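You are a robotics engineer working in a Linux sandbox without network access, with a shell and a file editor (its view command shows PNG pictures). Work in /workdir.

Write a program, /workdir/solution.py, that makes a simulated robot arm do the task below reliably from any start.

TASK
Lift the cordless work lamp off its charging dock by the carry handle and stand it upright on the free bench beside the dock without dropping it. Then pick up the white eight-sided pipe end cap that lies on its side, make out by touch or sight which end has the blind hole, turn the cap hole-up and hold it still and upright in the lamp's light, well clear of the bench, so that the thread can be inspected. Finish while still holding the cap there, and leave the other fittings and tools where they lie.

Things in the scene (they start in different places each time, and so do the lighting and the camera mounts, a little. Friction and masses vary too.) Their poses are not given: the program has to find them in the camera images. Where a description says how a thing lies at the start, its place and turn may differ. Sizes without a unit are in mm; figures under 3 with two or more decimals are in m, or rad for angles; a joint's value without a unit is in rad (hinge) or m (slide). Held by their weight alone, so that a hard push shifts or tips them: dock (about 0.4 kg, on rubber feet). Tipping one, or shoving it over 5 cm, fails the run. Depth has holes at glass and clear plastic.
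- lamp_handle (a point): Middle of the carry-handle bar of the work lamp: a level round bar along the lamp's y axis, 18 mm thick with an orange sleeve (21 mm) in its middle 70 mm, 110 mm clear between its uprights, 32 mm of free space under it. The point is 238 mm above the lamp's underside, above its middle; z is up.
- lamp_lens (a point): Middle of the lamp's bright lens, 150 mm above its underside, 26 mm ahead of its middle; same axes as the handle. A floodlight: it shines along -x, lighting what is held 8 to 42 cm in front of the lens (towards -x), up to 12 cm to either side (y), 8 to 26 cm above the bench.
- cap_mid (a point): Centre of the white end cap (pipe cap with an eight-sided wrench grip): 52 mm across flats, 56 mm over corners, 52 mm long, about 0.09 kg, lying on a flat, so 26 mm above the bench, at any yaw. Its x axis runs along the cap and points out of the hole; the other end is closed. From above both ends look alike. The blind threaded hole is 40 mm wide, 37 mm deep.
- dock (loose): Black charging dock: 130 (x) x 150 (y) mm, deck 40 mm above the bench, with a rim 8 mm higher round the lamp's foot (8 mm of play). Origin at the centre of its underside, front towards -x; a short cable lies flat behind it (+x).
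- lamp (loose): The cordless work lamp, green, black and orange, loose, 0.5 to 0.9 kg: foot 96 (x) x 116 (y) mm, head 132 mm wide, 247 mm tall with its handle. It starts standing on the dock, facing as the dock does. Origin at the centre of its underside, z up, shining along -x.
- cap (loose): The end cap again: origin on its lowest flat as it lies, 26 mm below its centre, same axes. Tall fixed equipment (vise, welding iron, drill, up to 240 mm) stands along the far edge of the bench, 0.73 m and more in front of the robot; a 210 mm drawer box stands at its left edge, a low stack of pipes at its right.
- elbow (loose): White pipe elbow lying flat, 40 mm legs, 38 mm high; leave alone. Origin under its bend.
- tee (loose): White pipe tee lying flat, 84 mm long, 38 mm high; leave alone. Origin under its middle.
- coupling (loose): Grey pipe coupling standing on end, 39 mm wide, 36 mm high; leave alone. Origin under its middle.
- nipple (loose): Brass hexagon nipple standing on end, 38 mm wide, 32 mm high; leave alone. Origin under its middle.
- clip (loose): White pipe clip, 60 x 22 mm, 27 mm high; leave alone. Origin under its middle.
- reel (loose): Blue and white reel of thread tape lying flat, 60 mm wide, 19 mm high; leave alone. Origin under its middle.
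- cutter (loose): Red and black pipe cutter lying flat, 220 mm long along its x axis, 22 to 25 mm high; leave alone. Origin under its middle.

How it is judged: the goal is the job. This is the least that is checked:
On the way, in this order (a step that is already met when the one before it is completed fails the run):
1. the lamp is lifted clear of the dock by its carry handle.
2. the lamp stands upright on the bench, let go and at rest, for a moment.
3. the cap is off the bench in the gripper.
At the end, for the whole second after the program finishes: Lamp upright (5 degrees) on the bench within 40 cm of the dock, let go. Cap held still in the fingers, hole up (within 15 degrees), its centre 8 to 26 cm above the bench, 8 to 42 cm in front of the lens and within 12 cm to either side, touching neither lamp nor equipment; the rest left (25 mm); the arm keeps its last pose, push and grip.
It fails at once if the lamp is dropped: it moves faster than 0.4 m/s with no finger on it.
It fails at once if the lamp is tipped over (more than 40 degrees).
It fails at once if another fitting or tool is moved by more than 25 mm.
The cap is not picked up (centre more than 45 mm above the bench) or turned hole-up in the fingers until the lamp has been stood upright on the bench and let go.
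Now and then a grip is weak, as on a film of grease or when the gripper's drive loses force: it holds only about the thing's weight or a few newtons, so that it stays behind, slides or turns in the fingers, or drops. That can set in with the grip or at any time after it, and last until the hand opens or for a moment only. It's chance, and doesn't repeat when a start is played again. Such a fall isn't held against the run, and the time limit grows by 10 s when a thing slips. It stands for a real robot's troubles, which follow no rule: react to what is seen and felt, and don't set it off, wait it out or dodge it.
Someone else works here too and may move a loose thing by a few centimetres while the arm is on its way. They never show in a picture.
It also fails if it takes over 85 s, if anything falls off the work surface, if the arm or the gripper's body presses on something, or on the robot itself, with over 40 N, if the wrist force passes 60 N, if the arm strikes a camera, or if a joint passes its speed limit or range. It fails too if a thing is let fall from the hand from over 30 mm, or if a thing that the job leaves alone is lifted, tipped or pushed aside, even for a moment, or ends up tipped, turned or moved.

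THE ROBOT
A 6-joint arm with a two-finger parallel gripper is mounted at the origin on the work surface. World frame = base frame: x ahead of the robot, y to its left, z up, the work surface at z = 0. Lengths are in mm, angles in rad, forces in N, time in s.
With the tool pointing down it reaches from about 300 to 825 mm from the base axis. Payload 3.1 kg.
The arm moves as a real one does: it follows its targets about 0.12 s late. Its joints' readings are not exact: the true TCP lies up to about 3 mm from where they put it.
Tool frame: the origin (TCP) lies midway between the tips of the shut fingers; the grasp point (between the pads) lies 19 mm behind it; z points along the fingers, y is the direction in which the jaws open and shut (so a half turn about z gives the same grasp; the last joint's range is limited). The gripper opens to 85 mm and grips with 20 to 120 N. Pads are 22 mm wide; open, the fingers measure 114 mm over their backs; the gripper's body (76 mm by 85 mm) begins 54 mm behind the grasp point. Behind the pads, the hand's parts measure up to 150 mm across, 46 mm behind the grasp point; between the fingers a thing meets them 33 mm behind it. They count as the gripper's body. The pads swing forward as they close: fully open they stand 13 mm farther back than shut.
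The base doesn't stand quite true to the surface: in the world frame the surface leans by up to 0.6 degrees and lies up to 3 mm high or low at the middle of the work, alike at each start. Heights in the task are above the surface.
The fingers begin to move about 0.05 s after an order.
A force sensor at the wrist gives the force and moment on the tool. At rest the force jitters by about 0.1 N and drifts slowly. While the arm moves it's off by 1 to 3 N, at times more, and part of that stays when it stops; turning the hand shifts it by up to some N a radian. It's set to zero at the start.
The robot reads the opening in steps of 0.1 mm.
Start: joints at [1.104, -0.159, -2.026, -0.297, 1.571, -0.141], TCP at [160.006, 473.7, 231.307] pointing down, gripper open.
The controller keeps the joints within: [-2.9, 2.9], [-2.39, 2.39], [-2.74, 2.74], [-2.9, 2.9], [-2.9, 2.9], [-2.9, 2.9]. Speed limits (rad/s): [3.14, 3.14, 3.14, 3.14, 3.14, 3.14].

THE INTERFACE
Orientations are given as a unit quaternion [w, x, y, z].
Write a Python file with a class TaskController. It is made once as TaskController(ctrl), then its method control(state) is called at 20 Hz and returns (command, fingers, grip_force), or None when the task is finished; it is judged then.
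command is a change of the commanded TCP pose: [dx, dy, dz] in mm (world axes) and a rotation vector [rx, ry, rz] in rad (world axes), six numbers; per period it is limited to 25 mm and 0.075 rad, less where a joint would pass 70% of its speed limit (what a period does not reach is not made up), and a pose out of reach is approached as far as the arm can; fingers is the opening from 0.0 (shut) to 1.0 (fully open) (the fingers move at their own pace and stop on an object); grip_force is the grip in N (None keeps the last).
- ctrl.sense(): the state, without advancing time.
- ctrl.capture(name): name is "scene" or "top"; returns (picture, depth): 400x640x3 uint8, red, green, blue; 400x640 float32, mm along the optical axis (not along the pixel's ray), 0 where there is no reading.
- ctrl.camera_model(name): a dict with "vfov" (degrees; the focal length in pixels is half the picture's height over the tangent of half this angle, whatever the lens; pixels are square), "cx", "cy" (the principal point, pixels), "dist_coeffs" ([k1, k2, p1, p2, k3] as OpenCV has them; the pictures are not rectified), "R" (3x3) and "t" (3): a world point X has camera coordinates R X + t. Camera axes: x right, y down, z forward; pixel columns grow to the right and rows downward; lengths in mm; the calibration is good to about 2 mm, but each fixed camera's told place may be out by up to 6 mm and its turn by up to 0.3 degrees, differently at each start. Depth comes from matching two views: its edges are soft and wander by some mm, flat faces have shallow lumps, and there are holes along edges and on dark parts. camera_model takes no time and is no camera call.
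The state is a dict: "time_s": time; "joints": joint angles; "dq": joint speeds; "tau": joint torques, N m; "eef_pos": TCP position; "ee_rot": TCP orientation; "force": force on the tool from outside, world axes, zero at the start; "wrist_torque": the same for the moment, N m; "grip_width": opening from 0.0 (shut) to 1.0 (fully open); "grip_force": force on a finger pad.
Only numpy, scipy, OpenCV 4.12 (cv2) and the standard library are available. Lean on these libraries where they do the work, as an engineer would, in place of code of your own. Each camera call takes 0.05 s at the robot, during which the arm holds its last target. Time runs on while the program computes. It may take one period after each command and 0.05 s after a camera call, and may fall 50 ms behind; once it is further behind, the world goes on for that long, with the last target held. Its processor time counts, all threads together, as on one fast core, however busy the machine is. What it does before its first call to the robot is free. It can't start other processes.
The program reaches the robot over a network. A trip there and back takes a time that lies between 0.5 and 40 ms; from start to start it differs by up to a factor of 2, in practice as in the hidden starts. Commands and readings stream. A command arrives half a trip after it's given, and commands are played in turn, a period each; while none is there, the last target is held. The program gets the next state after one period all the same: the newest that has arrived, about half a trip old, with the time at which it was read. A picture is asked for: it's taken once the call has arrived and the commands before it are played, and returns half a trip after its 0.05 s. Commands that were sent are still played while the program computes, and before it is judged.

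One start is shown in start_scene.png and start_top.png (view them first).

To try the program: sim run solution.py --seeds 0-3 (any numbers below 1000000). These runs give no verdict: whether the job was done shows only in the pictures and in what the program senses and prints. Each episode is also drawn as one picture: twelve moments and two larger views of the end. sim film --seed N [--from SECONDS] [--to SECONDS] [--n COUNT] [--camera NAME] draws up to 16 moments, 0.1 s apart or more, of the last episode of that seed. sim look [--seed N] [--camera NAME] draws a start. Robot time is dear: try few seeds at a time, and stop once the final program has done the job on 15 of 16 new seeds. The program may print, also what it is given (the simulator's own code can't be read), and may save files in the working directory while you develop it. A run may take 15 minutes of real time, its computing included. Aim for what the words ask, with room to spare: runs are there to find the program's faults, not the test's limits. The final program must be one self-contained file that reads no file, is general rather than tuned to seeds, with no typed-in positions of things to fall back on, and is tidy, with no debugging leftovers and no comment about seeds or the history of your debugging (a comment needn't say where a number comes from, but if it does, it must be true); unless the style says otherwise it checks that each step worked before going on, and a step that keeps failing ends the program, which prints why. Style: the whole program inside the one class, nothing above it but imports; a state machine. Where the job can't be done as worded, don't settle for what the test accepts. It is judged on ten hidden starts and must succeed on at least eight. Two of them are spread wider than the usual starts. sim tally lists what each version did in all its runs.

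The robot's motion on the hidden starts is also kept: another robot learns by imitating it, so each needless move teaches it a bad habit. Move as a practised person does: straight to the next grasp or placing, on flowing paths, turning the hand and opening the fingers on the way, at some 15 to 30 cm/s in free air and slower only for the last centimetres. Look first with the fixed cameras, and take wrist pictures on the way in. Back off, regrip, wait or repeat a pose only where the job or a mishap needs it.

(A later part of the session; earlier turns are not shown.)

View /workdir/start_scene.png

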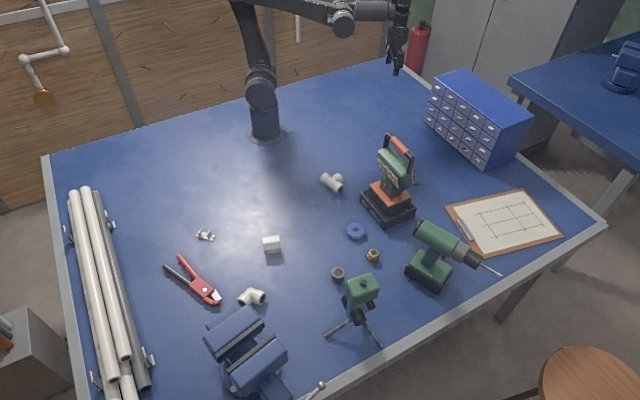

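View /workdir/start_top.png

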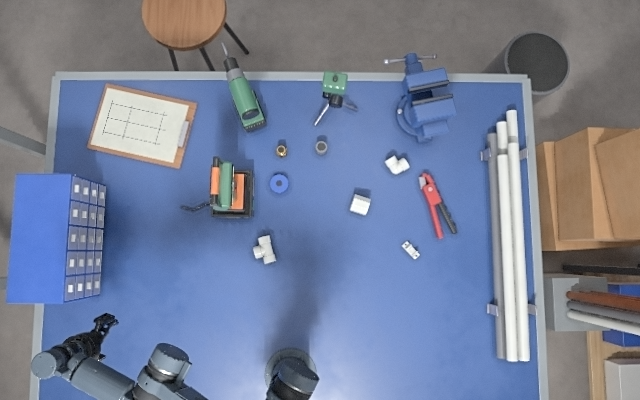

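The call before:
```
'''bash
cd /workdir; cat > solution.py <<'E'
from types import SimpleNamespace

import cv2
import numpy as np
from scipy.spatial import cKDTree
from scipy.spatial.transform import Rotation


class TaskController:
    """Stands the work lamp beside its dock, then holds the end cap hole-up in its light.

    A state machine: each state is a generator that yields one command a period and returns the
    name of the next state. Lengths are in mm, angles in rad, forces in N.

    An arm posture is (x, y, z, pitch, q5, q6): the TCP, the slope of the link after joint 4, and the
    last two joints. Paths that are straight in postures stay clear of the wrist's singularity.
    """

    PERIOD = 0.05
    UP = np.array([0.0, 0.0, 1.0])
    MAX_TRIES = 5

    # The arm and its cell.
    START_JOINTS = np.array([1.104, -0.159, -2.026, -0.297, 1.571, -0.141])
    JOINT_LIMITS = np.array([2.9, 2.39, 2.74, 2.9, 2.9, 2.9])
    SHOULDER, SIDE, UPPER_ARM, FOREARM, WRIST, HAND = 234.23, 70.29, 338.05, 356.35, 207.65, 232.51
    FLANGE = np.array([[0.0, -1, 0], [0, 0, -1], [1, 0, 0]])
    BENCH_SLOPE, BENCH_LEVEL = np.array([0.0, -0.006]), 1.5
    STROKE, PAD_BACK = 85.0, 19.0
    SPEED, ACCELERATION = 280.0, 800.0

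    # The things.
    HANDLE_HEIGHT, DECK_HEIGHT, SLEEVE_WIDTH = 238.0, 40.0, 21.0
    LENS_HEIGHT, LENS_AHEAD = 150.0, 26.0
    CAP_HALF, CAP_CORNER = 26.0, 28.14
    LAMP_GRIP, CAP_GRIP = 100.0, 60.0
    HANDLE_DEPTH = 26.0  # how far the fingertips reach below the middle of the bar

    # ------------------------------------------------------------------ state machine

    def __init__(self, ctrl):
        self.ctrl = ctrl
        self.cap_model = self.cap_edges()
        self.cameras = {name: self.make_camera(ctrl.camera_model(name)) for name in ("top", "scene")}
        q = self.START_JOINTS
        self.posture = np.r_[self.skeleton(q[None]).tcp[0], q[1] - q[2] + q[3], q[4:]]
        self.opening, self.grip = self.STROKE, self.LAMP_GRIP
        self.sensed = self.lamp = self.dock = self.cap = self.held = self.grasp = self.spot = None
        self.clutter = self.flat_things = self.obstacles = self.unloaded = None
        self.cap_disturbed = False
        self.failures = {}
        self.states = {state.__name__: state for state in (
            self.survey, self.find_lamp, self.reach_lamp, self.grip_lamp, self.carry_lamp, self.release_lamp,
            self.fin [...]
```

```text
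0 lamp [632.7  199.32 278.31] [-0.42 -0.91  0.  ] True [ 6.59  0.41 -0.01] 2 spot [472.7  289.32 237.76] [-0.31 -0.95  0.  ] q6 0.63
   cap [459.85 -31.8   27.7 ] [-1.   -0.05 -0.  ] True grasp [459.85 -31.8   10.7    1.57   1.57  -0.27] 82.0 [-1.  0.  0.] 5 3.2 [0.13 0.01 0.03]
      hold (array([375.7 ,  40.11, 151.34,   3.14,   2.06,  -0.  ]), np.float64(1.7))
1 lamp [537.25 350.7  277.41] [ 0.38 -0.93  0.  ] True [ 0.81  0.25 -0.01] 2 spot [367.25 290.7  237.76] [ 0.17 -0.99  0.  ] q6 0.08
   cap [ 414.59 -203.94   28.71] [0.84 0.54 0.  ] True grasp [ 411.15 -206.18   19.      1.79    1.23   -0.99] 82.0 [ 0.92 -0.   -0.39] 5 4.3 [0.12 0.   0.07]
      hold (array([437.18, -72.43, 147.87,   1.92,   2.71,  -1.95]), np.float64(1.8))
2 lamp [596.51 208.39 278.26] [-0.37 -0.93  0.  ] True [ 7.62 -3.92  0.01] 2 spot [426.51 268.39 237.89] [-0.21 -0.98  0.  ] q6 0.61
   cap [ 553.88 -155.67   28.46] [0.45 0.89 0.  ] False grasp [ 552.01 -159.33   18.75    1.66    1.18    1.81] 82.0 [-0.92  0.   -0.39] 5 5.0 [0.13 0.01 0.13]
      hold (array([374.38,   6.75, 147.4 ,   2.16,   2.65,   0.92]), np.float64(1.8))
      hold (array([367.83,   7.9 , 200.62,   3.68,   2.27,   2.78]), np.float64(3.6))
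3 lamp [574.67 209.57 278.24] [ 0.05 -1.    0.  ] True [ 7.3  -3.01  0.02] 2 spot [384.67 219.57 238.18] [ 0.05 -1.    0.  ] q6 0.19
   cap [ 565.84 -277.18   29.17] [0.99 0.16 0.  ] True grasp [ 561.78 -277.82   19.46    1.9     1.34   -0.6 ] 82.0 [ 0.92  0.   -0.39] 5 4.4 [0.12 0.   0.07]
      hold (array([403.36, -48.71, 147.73,   1.98,   2.7 ,  -2.02]), np.float64(1.9))
4 lamp [528.42 343.51 277.44] [-0.4  -0.92  0.  ] True [ 4.62 -1.46 -0.  ] 2 spot [468.42 183.51 238.4 ] [-0.36 -0.93  0.  ] q6 0.87
   cap [ 498.95 -180.51   28.59] [ 0.87 -0.5  -0.  ] True grasp [ 495.39 -178.46   18.88    1.97    1.59    0.03] 82.0 [ 0.92  0.   -0.39] 5 3.9 [0.12 0.01 0.02]
      hold (array([374.49, -66.23, 147.84,   2.16,   2.65,  -2.22]), np.float64(1.9))
5 lamp [634.76 253.41 277.97] [-0.22 -0.98  0.  ] True [ 2.81  2.49 -0.02] 2 spot [454.76 273.41 237.86] [-0.22 -0.98  0.  ] q6 0.5
   cap [ 375.6  -239.85   28.94] [0.36 0.93 0.  ] False grasp [ 377.07 -236.02   19.23    1.78    1.91    1.  ] 82.0 [-0.92 -0.    0.39] 5 5.2 [0.12 0.01 0.13]
      hold (array([390.86,  13.27, 200.58,   3.65,   2.2 ,  -0.31]), np.float64(3.4))
      hold (array([422.37,  94.27, 191.78,   1.24,   0.42,   1.21]), np.float64(2.2))
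6 lamp [526.82 377.01 277.25] [-0.12 -0.99  0.  ] True [ 0.9  -0.93 -0.01] 2 spot [516.82 207.01 238.26] [-0.19 -0.98  0.  ] q6 0.63
   cap [ 486.43 -144.86   28.37] [-0.87  0.5   0.  ] True grasp [ 486.43 -144.86   11.37    1.57    1.57    0.1 ] 82.0 [-1. -0.  0.] 5 3.1 [0.13 0.01 0.04]
      hold (array([454.76, -51.19, 151.89,   3.14,   1.97,  -0.  ]), np.float64(1.6))
7 lamp [609.12 314.05 277.62] [-0.23 -0.97  0.  ] True [ 1.73 -3.67  0.03] 2 spot [429.12 344.05 237.44] [-0.23 -0.97  0.  ] q6 0.61
   cap [ 539.28 -253.61   29.02] [0. 1. 0.] False grasp [ 539.28 -249.5    19.31    1.83    1.88    0.86] 82.0 [-0.92  0.    0.39] 5 5.6 [0.13 0.01 0.12]
      hold (array([362.28,  84.59, 200.15,   3.69,   2.3 ,  -0.38]), np.float64(3.6))
      hold (array([397.03, 167.92, 146.36,   0.91,   0.52,   0.84]), np.float64(2.3))
8 lamp [592.89 219.64 278.18] [ 0.25 -0.97  0.  ] True [ 4.31 -2.81  0.01] 2 spot [412.89 189.64 238.36] [ 0.03 -1.    0.  ] q6 -0.01
   cap [ 441.07 -245.75   28.98] [ 0.26 -0.97 -0.  ] True grasp [ 440.   -241.78   19.27    1.91    1.78    0.53] 82.0 [ 0.92  0.   -0.39] 5 4.0 [0.14 0.01 0.07]
      hold (array([485.6 , -79.49, 147.9 ,   0.97,   2.65,  -0.92]), np.float64(1.9))
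9 lamp [679.71 135.42 278.69] [ 0.23 -0.97  0.  ] True [ 7.84  2.67 -0.02] 2 spot [479.71 155.42 238.57] [-0.19 -0.98  0.  ] q6 -0.14
   cap [ 370.52 -285.06   29.22] [-0.89 -0.45 -0.  ] True grasp [ 370.52 -285.06   12.22    1.57    1.57   -1.28] 82.0 [-1.  0.  0.] 5 4.0 [0.15 0.01 0.07]
      hold (array([ 415.92, -102.45,  152.19,    3.14,    1.87,   -0.  ]), np.float64(1.9))
10 lamp [645.62 169.97 278.5 ] [-0.3  -0.95  0.  ] True [ 4.13 -6.55  0.03] 2 spot [475.62 229.97 238.12] [-0.3  -0.95  0.  ] q6 0.46
   cap [ 463.16 -141.81   28.38] [ 0.59 -0.81 -0.  ] True grasp [ 460.75 -138.49   18.67    1.94    1.73    0.39] 82.0 [ 0.92 -0.   -0.39] 5 3.9 [0.14 0.01 0.07]
      hold (array([428.88,  54.69, 192.02,   1.04,   0.47,   0.99]), np.float64(1.9))
11 lamp [503.59 164.09 278.52] [-0.44 -0.9   0.  ] True [ 2.71  3.72 -0.02] 2 spot [343.59 254.09 237.98] [-0.1 -1.   0. ] q6 0.64
   cap [ 494.33 -275.16   29.11] [ 0.87 -0.5  -0.  ] True grasp [ 490.78 -273.11   19.4     1.97    1.53   -0.09] 82.0 [ 0.92  0.   -0.39] 5 4.8 [0.14 0.01 0.02]
      hold (array([321.16, -12.15, 147.52,   2.39,   2.54,  -2.48]), np.float64(2.2))
12 lamp [570.11 268.59 277.87] [-0.31 -0.95  0.  ] True [ 3.35 -2.05  0.02] 2 spot [400.11 328.59 237.53] [-0.16 -0.99  0.  ] q6 0.64
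   cap [ 638.07 -239.25   28.95] [0.99 0.1  0.  ] True grasp [ 633.98 -239.68   19.24    1.93    1.38   -0.47] 82.0 [ 0.92  0.   -0.39] 5 5.2 [0.13 0.01 0.07]
      hold (array([351.62,  15.39, 147.35,   2.21,   2.63,  -2.28]), np.float64(2.3))
13 lamp [622.4  308.35 277.64] [-0.23 -0.97  0.  ] True [ 6.02 -2.52  0.02] 2 spot [442.4  338.35 237.47] [-0.21 -0.98  0.  ] q6 0.59
   cap [455.96 -25.59  27.67] [-0.78  0.63  0.  ] True grasp [455.96 -25.59  10.67   1.57   1.57   0.47] 82.0 [-1.  0.  0.] 5 3.3 [0.13 0.   0.04]
      hold (array([372.96,  81.65, 151.09,   3.14,   2.13,  -0.  ]), np.float64(1.8))
14 lamp [534.12 362.12 277.32] [ 0.33 -0.94  0.  ] True [-0.47  2.18 -0.01] 2 spot [594.12 202.12 238.29] [-0.36 -0.93  0.  ] q6 0.15
   cap [ 458.49 -193.61   28.65] [-0.93 -0.36 -0.  ] True grasp [ 458.49 -193.61   11.65    1.57    1.57   -0.91] 82.0 [-1.  0.  0.] 5 3.7 [0.12 0.01 0.06]
      hold (array([484.49, -42.61, 151.83,   3.14,   2.  ,  -0.  ]), np.float64(1.8))
15 lamp [591.1  199.35 278.3 ] [-0.41 -0.91  0.  ] True [3.81 0.68 0.01] 2 spot [431.1  289.35 237.76] [-0.23 -0.97  0.  ] q6 0.63
   cap [ 417.57 -141.29   28.36] [-0.78  0.63  0.  ] True grasp [ 417.57 -141.29   11.36    1.57    1.57    0.19] 82.0 [-1.  0.  0.] 5 3.5 [0.14 0.01 0.03]
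      hold (array([357.71,  33.53, 151.38,   3.14,   2.03,  -0.  ]), np.float64(1.8))
```

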